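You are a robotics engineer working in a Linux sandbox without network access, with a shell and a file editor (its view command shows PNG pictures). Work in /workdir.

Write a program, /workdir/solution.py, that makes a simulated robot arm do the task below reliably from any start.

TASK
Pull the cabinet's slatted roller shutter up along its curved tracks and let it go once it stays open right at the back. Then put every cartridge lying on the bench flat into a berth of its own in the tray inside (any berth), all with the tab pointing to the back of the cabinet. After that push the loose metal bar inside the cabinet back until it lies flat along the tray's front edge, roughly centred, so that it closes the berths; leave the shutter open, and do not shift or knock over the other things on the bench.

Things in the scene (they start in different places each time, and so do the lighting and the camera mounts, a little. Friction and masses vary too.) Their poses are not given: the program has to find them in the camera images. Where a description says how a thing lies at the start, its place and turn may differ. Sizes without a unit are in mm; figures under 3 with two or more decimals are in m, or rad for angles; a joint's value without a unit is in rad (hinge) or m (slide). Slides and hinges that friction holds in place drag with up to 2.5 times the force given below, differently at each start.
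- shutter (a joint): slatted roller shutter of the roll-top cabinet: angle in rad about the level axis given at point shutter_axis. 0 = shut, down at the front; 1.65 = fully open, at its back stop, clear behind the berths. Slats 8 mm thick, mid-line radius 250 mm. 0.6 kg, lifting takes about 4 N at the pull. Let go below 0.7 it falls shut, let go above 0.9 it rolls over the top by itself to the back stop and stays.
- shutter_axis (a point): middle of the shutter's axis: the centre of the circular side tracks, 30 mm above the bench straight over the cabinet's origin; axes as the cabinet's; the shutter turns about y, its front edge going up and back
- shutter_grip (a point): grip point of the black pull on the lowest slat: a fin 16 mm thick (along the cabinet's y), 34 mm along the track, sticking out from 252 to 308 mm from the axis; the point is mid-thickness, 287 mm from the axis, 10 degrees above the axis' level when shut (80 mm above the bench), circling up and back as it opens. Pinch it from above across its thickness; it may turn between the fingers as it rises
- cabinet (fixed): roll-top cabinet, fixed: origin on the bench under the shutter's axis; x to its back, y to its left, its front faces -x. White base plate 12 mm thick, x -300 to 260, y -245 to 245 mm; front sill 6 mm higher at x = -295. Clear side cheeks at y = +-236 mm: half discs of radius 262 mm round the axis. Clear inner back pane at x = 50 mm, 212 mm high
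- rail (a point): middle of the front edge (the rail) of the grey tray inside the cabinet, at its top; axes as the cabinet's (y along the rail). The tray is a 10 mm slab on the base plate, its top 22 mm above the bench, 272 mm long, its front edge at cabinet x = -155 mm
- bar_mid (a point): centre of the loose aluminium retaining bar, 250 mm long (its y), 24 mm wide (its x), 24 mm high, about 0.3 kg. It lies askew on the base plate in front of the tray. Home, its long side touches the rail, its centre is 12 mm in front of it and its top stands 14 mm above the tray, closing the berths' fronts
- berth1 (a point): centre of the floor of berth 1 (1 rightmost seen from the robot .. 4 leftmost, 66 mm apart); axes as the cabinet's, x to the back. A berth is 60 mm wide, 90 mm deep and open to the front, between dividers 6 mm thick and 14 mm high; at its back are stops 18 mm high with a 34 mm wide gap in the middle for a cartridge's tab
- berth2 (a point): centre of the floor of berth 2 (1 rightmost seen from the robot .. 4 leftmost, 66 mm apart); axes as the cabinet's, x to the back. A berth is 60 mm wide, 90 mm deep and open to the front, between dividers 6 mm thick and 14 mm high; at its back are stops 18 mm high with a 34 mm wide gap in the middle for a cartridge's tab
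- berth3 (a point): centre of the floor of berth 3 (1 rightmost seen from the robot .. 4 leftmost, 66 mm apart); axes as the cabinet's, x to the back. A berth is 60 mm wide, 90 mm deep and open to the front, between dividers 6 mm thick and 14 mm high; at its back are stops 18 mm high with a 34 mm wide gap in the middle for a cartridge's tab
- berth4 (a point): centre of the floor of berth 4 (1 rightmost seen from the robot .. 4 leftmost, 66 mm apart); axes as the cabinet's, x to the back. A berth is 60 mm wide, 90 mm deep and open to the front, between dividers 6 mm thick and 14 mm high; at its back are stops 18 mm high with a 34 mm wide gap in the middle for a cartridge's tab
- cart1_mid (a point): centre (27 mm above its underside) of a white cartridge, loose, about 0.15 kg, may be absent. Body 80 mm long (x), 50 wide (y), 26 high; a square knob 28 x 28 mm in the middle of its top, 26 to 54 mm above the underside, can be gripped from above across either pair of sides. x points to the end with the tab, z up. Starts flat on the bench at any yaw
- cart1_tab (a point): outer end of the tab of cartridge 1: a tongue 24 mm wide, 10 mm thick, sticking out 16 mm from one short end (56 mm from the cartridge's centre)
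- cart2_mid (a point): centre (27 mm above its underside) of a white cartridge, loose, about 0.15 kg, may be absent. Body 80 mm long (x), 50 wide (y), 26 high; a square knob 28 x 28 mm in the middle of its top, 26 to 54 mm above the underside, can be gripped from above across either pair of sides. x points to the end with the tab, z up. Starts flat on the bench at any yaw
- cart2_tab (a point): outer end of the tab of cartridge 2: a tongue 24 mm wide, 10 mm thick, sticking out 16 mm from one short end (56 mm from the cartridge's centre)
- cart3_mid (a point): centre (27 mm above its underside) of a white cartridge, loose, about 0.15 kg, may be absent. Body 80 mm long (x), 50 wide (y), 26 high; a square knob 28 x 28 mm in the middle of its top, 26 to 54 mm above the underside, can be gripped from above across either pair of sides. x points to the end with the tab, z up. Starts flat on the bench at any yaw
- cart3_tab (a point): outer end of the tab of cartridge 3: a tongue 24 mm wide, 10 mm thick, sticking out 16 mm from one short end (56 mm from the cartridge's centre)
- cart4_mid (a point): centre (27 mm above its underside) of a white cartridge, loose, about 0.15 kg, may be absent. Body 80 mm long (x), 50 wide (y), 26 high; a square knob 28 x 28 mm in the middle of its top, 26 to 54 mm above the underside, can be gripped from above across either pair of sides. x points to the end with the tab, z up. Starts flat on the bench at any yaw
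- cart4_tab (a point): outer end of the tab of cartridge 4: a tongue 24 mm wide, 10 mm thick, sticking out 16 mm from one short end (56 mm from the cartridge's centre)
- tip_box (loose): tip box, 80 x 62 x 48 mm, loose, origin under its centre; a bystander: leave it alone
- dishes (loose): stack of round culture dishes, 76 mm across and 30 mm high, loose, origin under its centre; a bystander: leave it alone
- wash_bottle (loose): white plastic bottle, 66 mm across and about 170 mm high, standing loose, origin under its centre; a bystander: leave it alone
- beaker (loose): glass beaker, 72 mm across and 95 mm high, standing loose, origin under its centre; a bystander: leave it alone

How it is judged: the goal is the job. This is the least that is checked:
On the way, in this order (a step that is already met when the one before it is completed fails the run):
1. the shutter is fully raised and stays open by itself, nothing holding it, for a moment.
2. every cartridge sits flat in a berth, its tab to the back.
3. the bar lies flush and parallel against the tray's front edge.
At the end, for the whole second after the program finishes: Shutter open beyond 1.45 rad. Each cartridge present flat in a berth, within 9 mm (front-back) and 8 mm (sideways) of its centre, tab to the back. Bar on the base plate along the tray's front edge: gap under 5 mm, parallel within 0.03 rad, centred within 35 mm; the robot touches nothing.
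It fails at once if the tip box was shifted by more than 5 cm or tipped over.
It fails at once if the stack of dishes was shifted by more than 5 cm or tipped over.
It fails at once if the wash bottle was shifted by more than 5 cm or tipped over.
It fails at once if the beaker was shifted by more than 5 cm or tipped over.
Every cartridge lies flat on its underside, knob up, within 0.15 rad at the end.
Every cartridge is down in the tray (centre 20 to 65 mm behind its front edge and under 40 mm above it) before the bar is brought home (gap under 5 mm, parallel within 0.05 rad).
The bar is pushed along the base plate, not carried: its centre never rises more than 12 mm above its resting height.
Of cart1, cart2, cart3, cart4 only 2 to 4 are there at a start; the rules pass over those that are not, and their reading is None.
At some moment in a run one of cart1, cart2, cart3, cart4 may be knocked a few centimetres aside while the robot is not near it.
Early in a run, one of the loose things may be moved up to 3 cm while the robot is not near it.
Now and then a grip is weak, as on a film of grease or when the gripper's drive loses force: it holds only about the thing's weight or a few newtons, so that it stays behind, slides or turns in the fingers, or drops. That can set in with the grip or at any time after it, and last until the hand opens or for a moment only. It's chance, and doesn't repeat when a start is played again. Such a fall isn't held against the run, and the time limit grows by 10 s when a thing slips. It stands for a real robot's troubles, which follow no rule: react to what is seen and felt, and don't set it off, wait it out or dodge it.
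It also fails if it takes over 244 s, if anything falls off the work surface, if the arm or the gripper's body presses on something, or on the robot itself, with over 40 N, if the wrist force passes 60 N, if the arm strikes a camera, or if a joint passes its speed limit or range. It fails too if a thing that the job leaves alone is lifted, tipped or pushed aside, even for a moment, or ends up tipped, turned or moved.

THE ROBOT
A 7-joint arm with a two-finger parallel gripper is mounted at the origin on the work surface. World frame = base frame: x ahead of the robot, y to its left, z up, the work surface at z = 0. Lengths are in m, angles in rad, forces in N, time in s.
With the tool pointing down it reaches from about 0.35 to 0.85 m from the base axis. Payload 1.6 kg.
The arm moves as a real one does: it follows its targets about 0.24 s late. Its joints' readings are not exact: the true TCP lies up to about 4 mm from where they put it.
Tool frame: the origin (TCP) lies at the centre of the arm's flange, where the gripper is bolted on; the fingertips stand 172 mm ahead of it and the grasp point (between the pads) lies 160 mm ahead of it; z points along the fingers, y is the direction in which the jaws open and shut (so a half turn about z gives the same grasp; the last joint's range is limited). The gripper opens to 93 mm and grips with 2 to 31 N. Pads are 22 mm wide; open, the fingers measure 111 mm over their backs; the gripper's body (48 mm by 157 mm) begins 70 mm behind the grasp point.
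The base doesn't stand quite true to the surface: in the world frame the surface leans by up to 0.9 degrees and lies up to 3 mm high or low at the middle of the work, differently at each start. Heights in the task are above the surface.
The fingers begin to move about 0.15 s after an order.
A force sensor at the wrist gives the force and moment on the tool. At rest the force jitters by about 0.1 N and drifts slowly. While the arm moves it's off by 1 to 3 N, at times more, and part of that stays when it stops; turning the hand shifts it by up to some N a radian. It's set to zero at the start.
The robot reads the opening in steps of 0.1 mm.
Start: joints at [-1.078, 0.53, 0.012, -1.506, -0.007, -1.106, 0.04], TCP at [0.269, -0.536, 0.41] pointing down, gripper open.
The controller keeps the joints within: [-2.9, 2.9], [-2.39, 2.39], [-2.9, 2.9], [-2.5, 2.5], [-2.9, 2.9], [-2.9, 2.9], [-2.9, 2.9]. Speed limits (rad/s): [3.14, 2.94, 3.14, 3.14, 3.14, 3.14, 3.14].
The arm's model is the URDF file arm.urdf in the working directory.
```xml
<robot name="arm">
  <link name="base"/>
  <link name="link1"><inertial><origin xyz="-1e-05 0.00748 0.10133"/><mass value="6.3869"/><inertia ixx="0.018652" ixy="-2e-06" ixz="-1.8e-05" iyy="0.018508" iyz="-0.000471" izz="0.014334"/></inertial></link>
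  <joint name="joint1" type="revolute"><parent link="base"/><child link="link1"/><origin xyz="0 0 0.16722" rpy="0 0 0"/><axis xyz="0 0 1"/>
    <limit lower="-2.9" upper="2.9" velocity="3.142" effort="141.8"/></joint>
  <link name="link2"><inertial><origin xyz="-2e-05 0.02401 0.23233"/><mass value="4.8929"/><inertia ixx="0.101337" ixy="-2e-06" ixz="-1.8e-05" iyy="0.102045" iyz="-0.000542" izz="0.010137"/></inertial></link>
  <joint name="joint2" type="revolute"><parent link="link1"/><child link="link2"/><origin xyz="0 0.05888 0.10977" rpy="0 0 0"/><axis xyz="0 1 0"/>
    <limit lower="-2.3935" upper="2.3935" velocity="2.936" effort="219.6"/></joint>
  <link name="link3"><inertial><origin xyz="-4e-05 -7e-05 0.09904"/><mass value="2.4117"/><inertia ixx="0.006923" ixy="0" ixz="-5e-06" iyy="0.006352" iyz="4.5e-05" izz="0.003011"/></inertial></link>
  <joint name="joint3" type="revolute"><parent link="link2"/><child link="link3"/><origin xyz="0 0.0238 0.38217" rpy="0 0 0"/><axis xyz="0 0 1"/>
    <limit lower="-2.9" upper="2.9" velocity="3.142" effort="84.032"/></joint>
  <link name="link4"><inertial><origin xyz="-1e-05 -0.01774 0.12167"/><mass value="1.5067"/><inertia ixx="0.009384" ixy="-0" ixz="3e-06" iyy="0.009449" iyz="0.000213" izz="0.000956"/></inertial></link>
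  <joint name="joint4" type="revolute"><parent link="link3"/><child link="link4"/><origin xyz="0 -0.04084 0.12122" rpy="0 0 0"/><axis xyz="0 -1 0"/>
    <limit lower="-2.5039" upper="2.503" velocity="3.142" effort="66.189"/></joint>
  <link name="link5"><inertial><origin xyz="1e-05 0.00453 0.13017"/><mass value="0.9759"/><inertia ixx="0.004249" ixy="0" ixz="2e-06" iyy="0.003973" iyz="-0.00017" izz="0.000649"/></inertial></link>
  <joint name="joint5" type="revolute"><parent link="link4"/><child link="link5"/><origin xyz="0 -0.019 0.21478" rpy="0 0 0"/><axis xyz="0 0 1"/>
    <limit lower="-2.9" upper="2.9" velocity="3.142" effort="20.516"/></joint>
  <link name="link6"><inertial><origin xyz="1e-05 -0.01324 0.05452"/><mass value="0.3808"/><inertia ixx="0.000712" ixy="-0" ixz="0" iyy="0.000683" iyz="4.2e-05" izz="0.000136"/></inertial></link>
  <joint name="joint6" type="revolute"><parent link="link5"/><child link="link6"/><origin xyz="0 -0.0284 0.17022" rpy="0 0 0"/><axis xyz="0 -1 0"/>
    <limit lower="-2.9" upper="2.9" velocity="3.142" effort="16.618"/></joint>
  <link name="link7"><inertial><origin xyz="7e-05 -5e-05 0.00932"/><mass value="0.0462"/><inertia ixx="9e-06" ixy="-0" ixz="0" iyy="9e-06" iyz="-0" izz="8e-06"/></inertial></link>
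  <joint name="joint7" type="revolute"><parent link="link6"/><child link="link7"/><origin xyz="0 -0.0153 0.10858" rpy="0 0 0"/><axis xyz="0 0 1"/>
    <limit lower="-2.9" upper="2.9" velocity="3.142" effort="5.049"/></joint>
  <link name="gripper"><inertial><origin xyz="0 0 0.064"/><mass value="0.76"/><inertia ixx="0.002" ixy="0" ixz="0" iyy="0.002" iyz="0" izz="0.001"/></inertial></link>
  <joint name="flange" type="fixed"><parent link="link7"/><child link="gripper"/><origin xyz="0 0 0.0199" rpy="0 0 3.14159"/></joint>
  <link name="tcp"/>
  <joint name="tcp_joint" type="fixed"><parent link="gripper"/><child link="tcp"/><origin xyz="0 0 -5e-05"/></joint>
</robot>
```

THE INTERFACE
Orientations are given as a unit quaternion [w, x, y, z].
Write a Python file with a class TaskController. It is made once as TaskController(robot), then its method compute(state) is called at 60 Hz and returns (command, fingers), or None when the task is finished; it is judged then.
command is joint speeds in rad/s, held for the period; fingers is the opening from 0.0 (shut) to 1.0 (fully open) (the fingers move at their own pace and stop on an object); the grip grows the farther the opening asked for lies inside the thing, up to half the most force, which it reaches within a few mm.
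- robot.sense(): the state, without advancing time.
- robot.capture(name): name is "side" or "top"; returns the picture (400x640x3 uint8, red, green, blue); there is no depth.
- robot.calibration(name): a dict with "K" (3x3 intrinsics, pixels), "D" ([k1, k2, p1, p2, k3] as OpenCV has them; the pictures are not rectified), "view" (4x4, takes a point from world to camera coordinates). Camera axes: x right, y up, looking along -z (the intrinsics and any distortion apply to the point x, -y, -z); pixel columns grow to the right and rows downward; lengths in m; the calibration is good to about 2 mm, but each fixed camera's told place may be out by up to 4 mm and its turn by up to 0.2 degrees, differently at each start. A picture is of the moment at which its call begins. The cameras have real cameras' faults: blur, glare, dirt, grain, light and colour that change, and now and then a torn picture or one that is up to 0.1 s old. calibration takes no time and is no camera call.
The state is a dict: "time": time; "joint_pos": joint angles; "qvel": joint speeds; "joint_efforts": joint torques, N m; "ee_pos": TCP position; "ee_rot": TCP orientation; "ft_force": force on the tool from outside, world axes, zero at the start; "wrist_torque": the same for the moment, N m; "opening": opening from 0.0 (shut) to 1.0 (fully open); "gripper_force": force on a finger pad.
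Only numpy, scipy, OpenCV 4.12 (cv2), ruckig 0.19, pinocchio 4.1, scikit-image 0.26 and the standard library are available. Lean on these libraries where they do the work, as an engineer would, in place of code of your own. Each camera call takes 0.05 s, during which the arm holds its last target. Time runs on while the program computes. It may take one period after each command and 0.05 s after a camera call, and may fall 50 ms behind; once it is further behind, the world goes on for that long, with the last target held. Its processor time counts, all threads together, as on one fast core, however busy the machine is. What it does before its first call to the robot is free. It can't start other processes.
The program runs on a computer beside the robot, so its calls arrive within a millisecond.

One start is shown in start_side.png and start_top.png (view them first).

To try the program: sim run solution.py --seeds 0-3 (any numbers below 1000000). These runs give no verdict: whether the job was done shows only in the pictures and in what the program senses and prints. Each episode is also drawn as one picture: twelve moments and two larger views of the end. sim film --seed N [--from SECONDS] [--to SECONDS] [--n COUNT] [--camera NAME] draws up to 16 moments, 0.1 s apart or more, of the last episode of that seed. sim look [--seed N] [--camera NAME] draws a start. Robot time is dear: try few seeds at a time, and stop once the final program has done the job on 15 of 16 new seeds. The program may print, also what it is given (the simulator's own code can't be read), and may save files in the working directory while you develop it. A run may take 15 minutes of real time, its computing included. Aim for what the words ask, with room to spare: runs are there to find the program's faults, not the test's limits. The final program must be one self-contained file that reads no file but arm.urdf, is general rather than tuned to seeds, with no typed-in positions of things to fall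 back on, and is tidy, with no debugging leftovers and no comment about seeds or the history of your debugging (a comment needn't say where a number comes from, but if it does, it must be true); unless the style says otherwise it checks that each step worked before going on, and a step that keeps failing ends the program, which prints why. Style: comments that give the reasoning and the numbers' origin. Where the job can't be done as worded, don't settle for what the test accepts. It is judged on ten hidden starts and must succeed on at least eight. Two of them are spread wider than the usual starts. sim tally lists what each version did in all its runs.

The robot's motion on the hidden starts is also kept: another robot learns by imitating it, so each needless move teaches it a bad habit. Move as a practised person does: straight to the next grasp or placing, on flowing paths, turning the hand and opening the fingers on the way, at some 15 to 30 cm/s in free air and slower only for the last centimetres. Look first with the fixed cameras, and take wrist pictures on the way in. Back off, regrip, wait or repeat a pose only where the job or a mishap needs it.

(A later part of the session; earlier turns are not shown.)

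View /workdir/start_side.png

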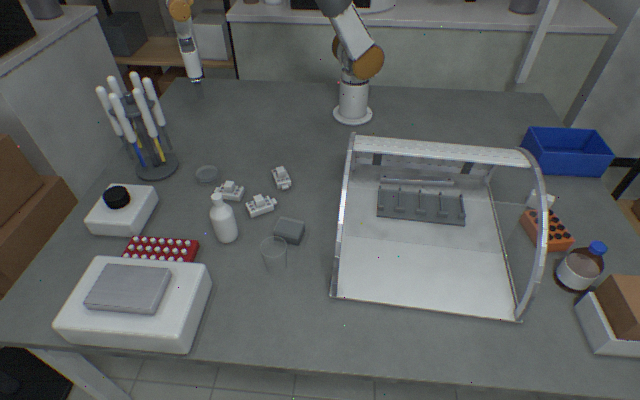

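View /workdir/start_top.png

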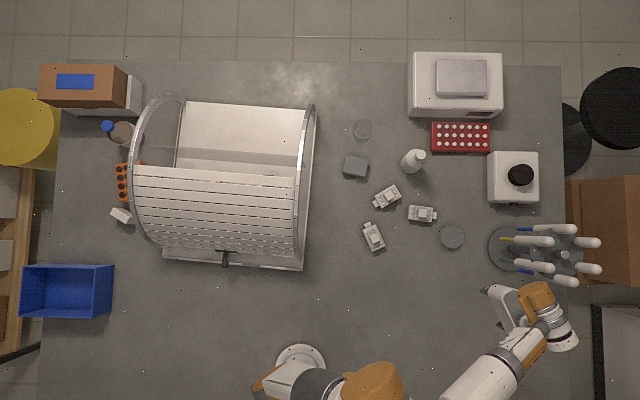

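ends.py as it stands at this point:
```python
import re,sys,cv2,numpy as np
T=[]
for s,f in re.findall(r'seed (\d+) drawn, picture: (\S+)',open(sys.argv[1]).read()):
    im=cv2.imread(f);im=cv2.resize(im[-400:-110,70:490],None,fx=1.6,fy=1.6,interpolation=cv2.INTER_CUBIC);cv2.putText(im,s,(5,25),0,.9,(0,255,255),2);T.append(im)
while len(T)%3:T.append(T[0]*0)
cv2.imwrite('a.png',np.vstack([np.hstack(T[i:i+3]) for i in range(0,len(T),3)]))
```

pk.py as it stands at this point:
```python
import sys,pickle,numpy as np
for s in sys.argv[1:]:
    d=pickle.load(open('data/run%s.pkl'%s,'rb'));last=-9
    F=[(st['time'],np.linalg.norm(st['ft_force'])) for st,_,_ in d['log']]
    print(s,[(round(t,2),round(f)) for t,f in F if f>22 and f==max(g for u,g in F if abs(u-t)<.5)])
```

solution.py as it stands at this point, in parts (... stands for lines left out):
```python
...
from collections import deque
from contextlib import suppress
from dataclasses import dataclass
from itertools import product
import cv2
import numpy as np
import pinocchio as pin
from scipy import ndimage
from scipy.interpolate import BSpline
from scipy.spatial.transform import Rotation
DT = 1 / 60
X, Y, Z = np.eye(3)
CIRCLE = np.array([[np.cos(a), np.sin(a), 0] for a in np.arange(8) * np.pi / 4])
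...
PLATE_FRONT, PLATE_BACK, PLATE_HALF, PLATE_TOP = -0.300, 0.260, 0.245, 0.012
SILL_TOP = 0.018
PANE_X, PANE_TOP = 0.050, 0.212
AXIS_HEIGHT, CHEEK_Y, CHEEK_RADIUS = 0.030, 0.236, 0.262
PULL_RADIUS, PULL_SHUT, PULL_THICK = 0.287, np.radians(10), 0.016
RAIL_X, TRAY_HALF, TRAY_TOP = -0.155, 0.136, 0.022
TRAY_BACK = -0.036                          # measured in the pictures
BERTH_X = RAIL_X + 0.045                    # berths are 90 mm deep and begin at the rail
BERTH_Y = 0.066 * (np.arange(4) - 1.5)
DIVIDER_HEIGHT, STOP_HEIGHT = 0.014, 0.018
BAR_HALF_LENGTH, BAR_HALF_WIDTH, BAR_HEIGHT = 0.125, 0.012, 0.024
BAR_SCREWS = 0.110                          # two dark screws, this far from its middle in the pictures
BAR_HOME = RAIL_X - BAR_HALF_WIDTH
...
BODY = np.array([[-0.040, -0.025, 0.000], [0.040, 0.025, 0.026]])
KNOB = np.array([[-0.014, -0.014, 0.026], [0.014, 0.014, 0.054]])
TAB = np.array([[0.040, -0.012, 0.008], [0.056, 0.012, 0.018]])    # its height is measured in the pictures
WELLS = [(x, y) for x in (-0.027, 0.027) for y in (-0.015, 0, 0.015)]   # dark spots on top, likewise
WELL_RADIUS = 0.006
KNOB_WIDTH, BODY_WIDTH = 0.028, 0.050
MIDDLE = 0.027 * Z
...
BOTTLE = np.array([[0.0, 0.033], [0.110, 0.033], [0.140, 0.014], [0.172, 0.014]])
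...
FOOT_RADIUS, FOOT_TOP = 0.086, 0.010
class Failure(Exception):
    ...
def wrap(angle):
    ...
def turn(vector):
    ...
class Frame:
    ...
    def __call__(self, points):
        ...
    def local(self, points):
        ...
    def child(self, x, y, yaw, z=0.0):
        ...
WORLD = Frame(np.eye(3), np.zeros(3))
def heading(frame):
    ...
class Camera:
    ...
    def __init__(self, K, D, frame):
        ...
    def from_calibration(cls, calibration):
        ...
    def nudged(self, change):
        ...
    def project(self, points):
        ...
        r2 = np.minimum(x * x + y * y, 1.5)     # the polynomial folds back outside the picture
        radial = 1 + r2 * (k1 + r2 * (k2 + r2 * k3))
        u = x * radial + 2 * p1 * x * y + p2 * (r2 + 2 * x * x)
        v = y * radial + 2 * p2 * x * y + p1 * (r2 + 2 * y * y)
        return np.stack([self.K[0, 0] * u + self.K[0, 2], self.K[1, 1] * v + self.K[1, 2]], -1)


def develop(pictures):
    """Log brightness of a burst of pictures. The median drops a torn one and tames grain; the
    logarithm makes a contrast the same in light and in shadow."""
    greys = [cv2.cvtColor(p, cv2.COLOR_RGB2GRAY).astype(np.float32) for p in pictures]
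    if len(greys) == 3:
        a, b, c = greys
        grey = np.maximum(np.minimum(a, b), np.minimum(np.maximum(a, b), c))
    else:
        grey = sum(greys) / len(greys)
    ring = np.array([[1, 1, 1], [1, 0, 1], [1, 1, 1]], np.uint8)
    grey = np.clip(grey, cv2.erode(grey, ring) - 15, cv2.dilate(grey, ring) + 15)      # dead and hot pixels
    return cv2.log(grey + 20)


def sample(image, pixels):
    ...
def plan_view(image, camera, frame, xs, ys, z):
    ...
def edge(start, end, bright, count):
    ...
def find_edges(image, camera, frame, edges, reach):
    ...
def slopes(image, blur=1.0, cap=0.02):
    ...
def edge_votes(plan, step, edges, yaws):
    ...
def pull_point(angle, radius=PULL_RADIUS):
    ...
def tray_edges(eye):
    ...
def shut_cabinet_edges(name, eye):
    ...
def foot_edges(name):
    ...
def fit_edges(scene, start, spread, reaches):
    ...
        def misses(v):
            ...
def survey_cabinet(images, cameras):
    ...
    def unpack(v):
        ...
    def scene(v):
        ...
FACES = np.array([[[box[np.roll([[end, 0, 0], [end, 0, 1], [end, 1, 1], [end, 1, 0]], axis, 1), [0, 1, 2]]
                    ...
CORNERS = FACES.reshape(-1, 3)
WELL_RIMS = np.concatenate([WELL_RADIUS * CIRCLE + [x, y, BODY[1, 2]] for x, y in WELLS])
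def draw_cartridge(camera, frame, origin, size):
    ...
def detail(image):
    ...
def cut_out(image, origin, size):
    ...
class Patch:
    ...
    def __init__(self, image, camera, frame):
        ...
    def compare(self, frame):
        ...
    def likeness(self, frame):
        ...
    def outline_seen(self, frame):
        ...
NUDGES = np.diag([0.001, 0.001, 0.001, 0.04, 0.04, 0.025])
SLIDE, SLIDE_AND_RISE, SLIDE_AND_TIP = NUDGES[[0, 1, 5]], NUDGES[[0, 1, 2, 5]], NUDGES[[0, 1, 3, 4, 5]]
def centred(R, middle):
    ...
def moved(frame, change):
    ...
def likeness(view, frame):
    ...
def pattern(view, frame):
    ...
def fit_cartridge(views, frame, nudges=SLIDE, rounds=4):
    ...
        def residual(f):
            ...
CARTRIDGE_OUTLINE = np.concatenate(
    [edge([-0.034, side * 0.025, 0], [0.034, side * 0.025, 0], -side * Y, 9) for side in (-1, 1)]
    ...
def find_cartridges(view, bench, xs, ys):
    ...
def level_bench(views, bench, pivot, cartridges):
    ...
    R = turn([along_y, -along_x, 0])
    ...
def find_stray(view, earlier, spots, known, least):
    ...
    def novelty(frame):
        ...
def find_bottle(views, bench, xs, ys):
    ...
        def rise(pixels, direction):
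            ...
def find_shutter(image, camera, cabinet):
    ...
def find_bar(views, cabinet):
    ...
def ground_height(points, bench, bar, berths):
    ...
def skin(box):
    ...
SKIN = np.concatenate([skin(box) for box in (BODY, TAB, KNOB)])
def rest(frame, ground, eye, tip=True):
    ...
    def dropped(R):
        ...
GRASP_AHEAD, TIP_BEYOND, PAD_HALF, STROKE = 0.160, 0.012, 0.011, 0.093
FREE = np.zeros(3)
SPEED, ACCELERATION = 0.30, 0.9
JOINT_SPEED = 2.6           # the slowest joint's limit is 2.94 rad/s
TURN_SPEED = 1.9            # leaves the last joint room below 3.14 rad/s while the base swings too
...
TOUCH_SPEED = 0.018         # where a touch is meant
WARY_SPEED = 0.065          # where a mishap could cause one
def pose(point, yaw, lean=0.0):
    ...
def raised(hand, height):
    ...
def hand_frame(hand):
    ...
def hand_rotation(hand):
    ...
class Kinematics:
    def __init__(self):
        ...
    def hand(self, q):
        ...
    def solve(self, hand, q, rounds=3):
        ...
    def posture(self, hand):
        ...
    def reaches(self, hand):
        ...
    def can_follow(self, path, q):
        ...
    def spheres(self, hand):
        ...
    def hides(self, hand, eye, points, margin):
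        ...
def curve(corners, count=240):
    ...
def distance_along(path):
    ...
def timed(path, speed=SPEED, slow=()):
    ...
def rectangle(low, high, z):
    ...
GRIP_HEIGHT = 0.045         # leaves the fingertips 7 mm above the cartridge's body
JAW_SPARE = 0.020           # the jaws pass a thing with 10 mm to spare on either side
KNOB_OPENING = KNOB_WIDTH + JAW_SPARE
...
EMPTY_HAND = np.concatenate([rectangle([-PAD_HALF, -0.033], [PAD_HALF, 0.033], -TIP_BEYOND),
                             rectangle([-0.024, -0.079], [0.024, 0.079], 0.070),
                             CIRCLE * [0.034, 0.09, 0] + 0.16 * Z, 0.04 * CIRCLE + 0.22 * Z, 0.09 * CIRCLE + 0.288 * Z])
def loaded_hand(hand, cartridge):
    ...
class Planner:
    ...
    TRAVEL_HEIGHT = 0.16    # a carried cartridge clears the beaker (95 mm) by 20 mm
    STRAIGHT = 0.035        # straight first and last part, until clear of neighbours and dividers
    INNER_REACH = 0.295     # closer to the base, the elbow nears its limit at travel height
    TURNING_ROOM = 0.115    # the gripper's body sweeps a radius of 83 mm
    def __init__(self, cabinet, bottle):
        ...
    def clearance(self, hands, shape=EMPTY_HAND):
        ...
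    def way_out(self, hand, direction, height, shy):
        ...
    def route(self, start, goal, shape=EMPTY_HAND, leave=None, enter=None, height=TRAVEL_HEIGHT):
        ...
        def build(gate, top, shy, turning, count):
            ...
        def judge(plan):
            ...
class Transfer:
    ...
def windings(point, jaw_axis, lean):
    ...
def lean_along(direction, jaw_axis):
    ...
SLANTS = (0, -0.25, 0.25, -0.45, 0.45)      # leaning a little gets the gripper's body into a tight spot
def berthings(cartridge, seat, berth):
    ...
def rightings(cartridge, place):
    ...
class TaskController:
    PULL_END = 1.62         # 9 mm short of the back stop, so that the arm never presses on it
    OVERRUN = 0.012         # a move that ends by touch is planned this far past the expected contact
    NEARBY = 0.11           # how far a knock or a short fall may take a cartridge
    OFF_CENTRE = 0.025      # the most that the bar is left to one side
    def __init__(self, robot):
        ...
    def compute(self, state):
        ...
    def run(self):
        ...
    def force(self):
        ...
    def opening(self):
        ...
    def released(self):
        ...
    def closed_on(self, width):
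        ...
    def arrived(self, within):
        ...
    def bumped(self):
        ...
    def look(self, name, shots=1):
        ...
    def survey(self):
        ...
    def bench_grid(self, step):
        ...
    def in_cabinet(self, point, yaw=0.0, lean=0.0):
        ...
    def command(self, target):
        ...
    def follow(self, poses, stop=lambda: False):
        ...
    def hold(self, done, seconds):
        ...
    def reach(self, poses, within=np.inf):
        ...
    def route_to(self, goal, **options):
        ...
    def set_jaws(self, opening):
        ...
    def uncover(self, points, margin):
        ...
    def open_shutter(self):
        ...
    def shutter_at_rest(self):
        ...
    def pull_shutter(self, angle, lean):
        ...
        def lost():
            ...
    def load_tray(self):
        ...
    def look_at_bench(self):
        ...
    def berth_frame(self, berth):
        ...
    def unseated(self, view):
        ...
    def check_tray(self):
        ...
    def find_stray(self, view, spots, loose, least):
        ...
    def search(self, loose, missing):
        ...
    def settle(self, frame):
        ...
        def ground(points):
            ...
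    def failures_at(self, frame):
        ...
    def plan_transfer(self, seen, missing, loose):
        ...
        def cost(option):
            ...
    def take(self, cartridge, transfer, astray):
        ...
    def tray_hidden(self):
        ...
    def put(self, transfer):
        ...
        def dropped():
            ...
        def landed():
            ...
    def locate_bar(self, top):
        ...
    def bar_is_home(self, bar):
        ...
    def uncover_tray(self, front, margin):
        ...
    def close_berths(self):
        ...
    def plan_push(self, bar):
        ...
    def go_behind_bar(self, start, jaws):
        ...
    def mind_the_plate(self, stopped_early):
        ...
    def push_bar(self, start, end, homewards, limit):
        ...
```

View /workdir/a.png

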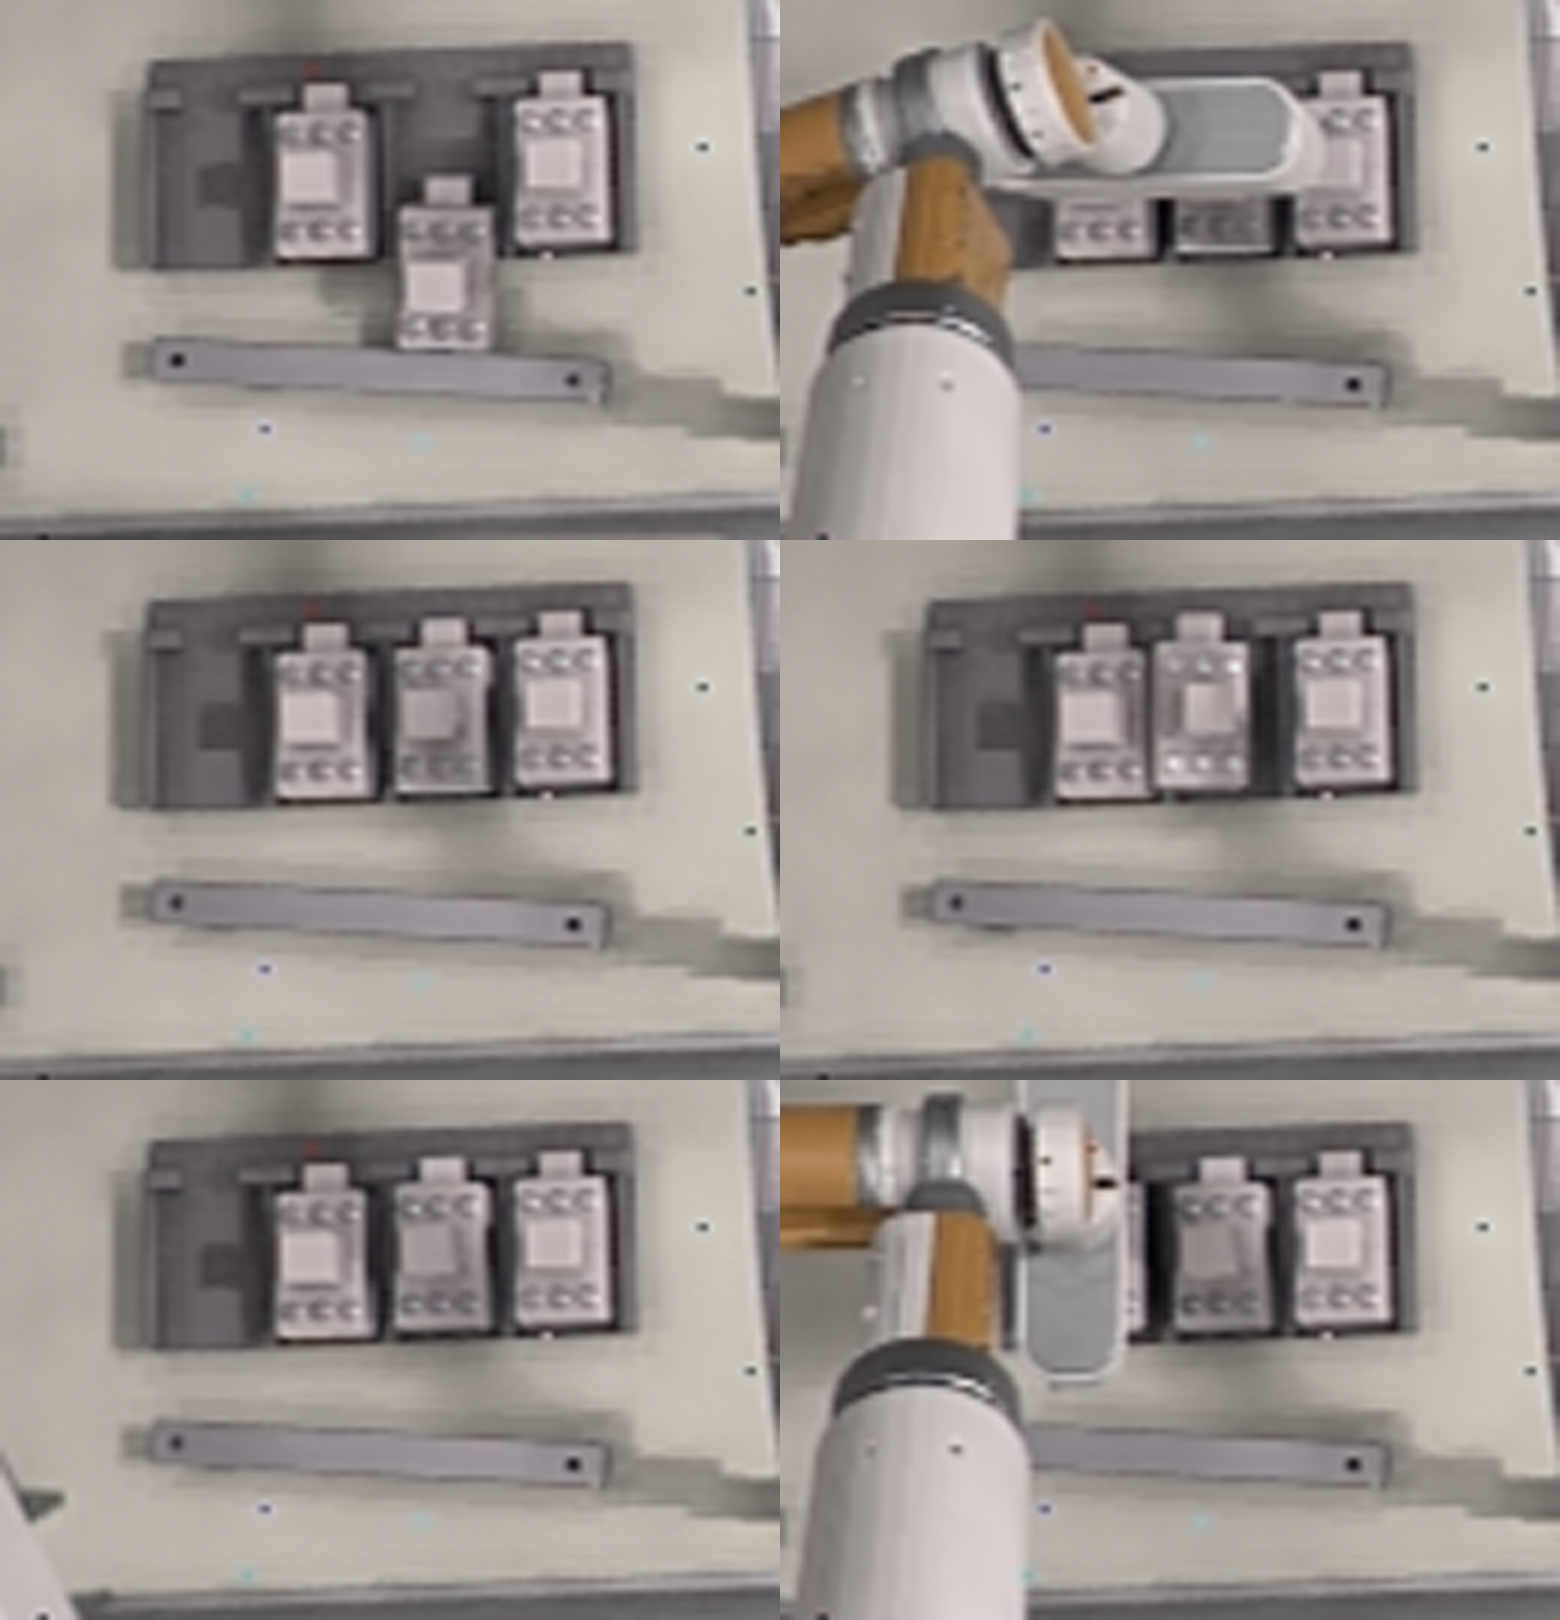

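```bash
cd /workdir && grep -n 'def rest' -A32 src/d_things.py; grep -n 'def ground_height' -A25 src/d_things.py; ls *.py; cat util.py; grep -c settle all.log; sim film --seed 1015 --from 41.9 --to 42.0 --n 1 --camera top
```

```text
102:def rest(frame, ground, eye, tip=True):
103-    """Let a cartridge seen by one camera come to rest on `ground` (points -> depth below it): tip it to
104-    the nearest balance, and move it along the line of sight until it touches."""
105-    weight = 0.018 * Z          # centre of its volume
106-    sight = (eye - frame.p) / (eye - frame.p)[2]
107-
108-    def dropped(R):
109-        return Frame(R, frame(weight) - R @ weight)
110-
111-    for step in (0.16, 0.08, 0.04, 0.02) if tip else ():
112-        for _ in range(4):
113-            frame = min([frame] + [dropped(turn(step * d) @ frame.R) for d in CIRCLE @ turn(heading(frame) * Z).T],
114-                        key=lambda f: ground(f(SKIN)).max())
115-    return Frame(frame.R, frame.p + ground(frame(SKIN)).max() * sight)
116-
77:def ground_height(points, bench, bar, berths):
78-    """Height of what is known to stand under points given in the cabinet's frame."""
79-    x, y = points[..., 0], points[..., 1]
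80-    plate = (x > PLATE_FRONT) & (np.abs(y) < PLATE_HALF)
81-    tray = (x > RAIL_X) & (x < TRAY_BACK) & (np.abs(y) < TRAY_HALF)
82-    sideways = np.abs(y[..., None] - BERTH_Y)
83-    stop = tray & (np.abs(x - BERTH_X - 0.05) < 0.005) & (sideways.min(-1) > 0.017)
84-    divider = tray & (x < BERTH_X + 0.045) & (sideways.min(-1) > 0.030)
85-    knob, body = ((np.abs(x - BERTH_X) < box[1, 0]) & (sideways[..., berths] < box[1, 1]).any(-1)
86-                  for box in (KNOB, BODY))
87-    on_bar = (np.abs(WORLD.child(*bar).local(points)[..., :2]) < [BAR_HALF_WIDTH, BAR_HALF_LENGTH]).all(-1)
88-    return np.select([knob, body, stop, divider, on_bar, tray, plate & (x < PLATE_FRONT + 0.01), plate],
89-                     [TRAY_TOP + KNOB[1, 2], TRAY_TOP + BODY[1, 2], TRAY_TOP + STOP_HEIGHT, TRAY_TOP + DIVIDER_HEIGHT,
90-                      PLATE_TOP + BAR_HEIGHT, TRAY_TOP, SILL_TOP, PLATE_TOP], bench)
91-
92-
93-def skin(box):
94-    """Points on the faces of a box, about 5 mm apart."""
95-    grid = np.array(list(product(*(np.linspace(a, b, int((b - a) / 0.005) + 1) for a, b in box.T))))
96-    return grid[(np.isclose(grid, box[0]) | np.isclose(grid, box[1])).any(1)]
97-
98-
99-SKIN = np.concatenate([skin(box) for box in (BODY, TAB, KNOB)])
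100-
101-
102-def rest(frame, ground, eye, tip=True):
dev.py
devtail.py
ed.py
ends.py
exp1.py
full.py
grab.py
inject.py
inject2.py
inject3.py
inject4.py
inject5.py
lint.py
pk.py
show.py
solution.py
t_bot.py
t_cab.py
t_cart.py
t_plan.py
t_top.py
t_z.py
tiles.py
tr.py
util.py
x1.py
import pickle,numpy as np,cv2
def load(i): return pickle.load(open('data/s%d.pkl'%i,'rb'))
def proj(cal,P):
    P=np.asarray(P,float);V=cal['view'];c=P@V[:3,:3].T+V[:3,3]
    x=c[...,0]/-c[...,2];y=c[...,1]/c[...,2];k1,k2,p1,p2,k3=cal['D'];r=x*x+y*y;f=1+r*(k1+r*(k2+r*k3))
    K=cal['K']
    return np.stack([K[0,0]*(x*f+2*p1*x*y+p2*(r+2*x*x))+K[0,2],K[1,1]*(y*f+p1*(r+2*y*y)+2*p2*x*y)+K[1,2]],-1)
def ortho(img,cal,x0,x1,y0,y1,z,res):
    X,Y=np.meshgrid(np.arange(x1,x0,-res),np.arange(y1,y0,-res),indexing='ij')
    uv=proj(cal,np.stack([X,Y,X*0+z],-1)).astype(np.float32)
    return cv2.remap(img,uv[...,0],uv[...,1],cv2.INTER_CUBIC)
def save(n,im): cv2.imwrite(n,np.clip(im,0,255).astype(np.uint8)[:,:,::-1] if im.ndim==3 else np.clip(im,0,255).astype(np.uint8))
44
picture: /workdir/pics/part_4_1015.png
```

```bash
cd /workdir && cat inject5.py; grep -n 'def develop' -A12 solution.py; python3 - <<'P'
import cv2,re,os
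im=cv2.imread('pics/part_4_1015.png');print(im.shape)
h,w=im.shape[:2];s=w/640
cv2.imwrite('a.png',cv2.resize(im[int(h*.33):int(h*.68),int(w*.17):int(w*.5)],(1000,750),interpolation=cv2.INTER_CUBIC))
t=open('all.log').read()
last={}
for b in re.split(r'(?=seed \d+: )',t)[1:]:
    last[re.match(r'seed (\d+)',b)[1]]=b
for s,b in last.items():
    l=re.findall(r'([\d.]+) settle (.{0,60})',b)
    if l: print(s,os.path.exists('data/run%s.pkl'%s),l)
P
```

View /workdir/a.png

```text

_D=TaskController
class TaskController(_D):
    def run(s):
        s.joints, s.target = np.array(s.state["joint_pos"]), s.hand
        s.survey();s.jaws=0.02
        p=timed(s.route_to(s.in_cabinet(np.array([-.335,.1,-.002]))),slow=[(.028,.02)])
        yield from s.follow(p,lambda:s.hand[2]<.04 and s.force[2]>4)
        print('touch',*(s.hand[:3]*1e3).round(1),'err %.1f'%(s.cabinet.local(s.hand[:3])[2]*1e3-12))
        s.target=raised(s.hand,.02);yield from s.hold(lambda:False,.1)
122:def develop(pictures):
123-    """Log brightness of a burst of pictures. The median drops a torn one and tames grain; the
124-    logarithm makes a contrast the same in light and in shadow."""
125-    greys = [cv2.cvtColor(p, cv2.COLOR_RGB2GRAY).astype(np.float32) for p in pictures]
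126-    if len(greys) == 3:
127-        a, b, c = greys
128-        grey = np.maximum(np.minimum(a, b), np.minimum(np.maximum(a, b), c))
129-    else:
130-        grey = sum(greys) / len(greys)
131-    ring = np.array([[1, 1, 1], [1, 0, 1], [1, 1, 1]], np.uint8)
132-    grey = np.clip(grey, cv2.erode(grey, ring) - 15, cv2.dilate(grey, ring) + 15)      # dead and hot pixels
133-    return cv2.log(grey + 20)
134-
(450, 1200, 3)
16 True [('13.6', '[ 340.47 -199.52    2.81] [-0.01 -0.    1.  ] 0.70 [(array(['), ('23.9', '[ 503.46 -253.32    1.63] [-0.   -0.01  1.  ] 0.57 [(array(['), ('30.7', '[515.1    7.71  63.78] [-0.14  0.98  0.13] 0.51 [(array([-0.'), ('39.9', '[ 517.61 -280.48    1.59] [ 0.   -0.01  1.  ] 0.65 [(array(['), ('53.8', '[ 229.86 -287.02    3.94] [-0.01  0.01  1.  ] 0.56 [(array([')]
18 True [('18.0', '[ 353.42 -269.27   -2.79] [0.   0.01 1.  ] 0.58 [(array([0. '), ('21.9', '[ 353.32 -269.     -2.79] [0.   0.01 1.  ] 0.53 [(array([0. '), ('32.9', '[ 520.02 -163.76   -1.6 ] [-0.    0.01  1.  ] 0.77 [(array(['), ('38.8', '[282.78  -3.1   -1.93] [-0.    0.01  1.  ] 0.59 [(array([-0.'), ('52.5', '[334.07 -91.27  -2.08] [ 0.01 -0.    1.  ] 0.72 [(array([ 0.')]
19 True [('16.0', '[558.36 149.91  43.96] [-0.22 -0.08  0.97] 0.00 [(array([ 0.'), ('26.1', '[ 530.65 -212.69   -2.11] [ 0.   -0.01  1.  ] 0.72 [(array([')]
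23 True [('44.4', '[476.81 235.41  25.36] [-0.01  0.1   1.  ] 0.51 [(array([-0.'), ('49.9', '[476.5  235.32  25.52] [-0.01  0.1   1.  ] 0.53 [(array([-0.'), ('54.1', '[476.44 235.12  25.3 ] [-0.01  0.09  1.  ] 0.52 [(array([0.0'), ('58.4', '[478.03 234.7   26.7 ] [0.05 0.09 0.99] 0.51 [(array([-0.01,'), ('62.7', '[477.53 234.91  25.56] [0.02 0.09 1.  ] 0.52 [(array([0.01, '), ('67.0', '[476.68 235.42  25.33] [-0.01  0.1   1.  ] 0.52 [(array([-0.'), ('71.2', '[476.99 235.24  25.22] [0.01 0.09 1.  ] 0.52 [(array([-0.01,')]
1010 True [('33.7', '[511.94 188.82  37.89] [0.03 0.09 1.  ] 0.39 [(array([-0.19,')]
1012 True [('32.3', '[521.33 184.12  37.6 ] [0.07 0.15 0.99] 0.44 [(array([0.33, '), ('39.9', '[566.87 172.78  40.25] [-0.17 -0.25  0.95] 0.00 [(array([ 0.'), ('48.6', '[576.96 200.72  47.88] [0.11 0.29 0.95] 0.59 [(array([-0.01,'), ('54.9', '[611.21 303.54  76.73] [ 0.99 -0.02  0.16] 0.00 [(array([ 1.'), ('59.9', '[564.25 232.13  40.44] [-0.15 -0.14  0.98] 0.00 [(array([-0.')]
1015 True [('42.0', '[533.45 168.47  49.5 ] [-0.28 -0.09  0.95] 0.00 [(array([-0.'), ('49.5', '[548.82 193.33  24.64] [-0.01  0.01  1.  ] 0.56 [(array([0.0'), ('58.2', '[545.65 192.89  25.36] [ 0.03 -0.01  1.  ] 0.54 [(array([0.0'), ('63.7', '[533.3  166.94  49.62] [-0.13 -0.2   0.97] 0.00 [(array([ 0.'), ('68.0', '[534.88 165.8   54.28] [-0.24 -0.14  0.96] 0.00 [(array([0.0'), ('72.2', '[535.45 166.87  51.32] [-0.13 -0.13  0.98] 0.00 [(array([ 0.'), ('76.0', '[550.24 193.08  79.98] [-0.03  0.21 -0.98] 0.40 [(array([-0.'), ('81.0', '[550.77 194.59  40.22] [-0.01  0.23  0.97] 0.61 [(array([0.,')]
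```

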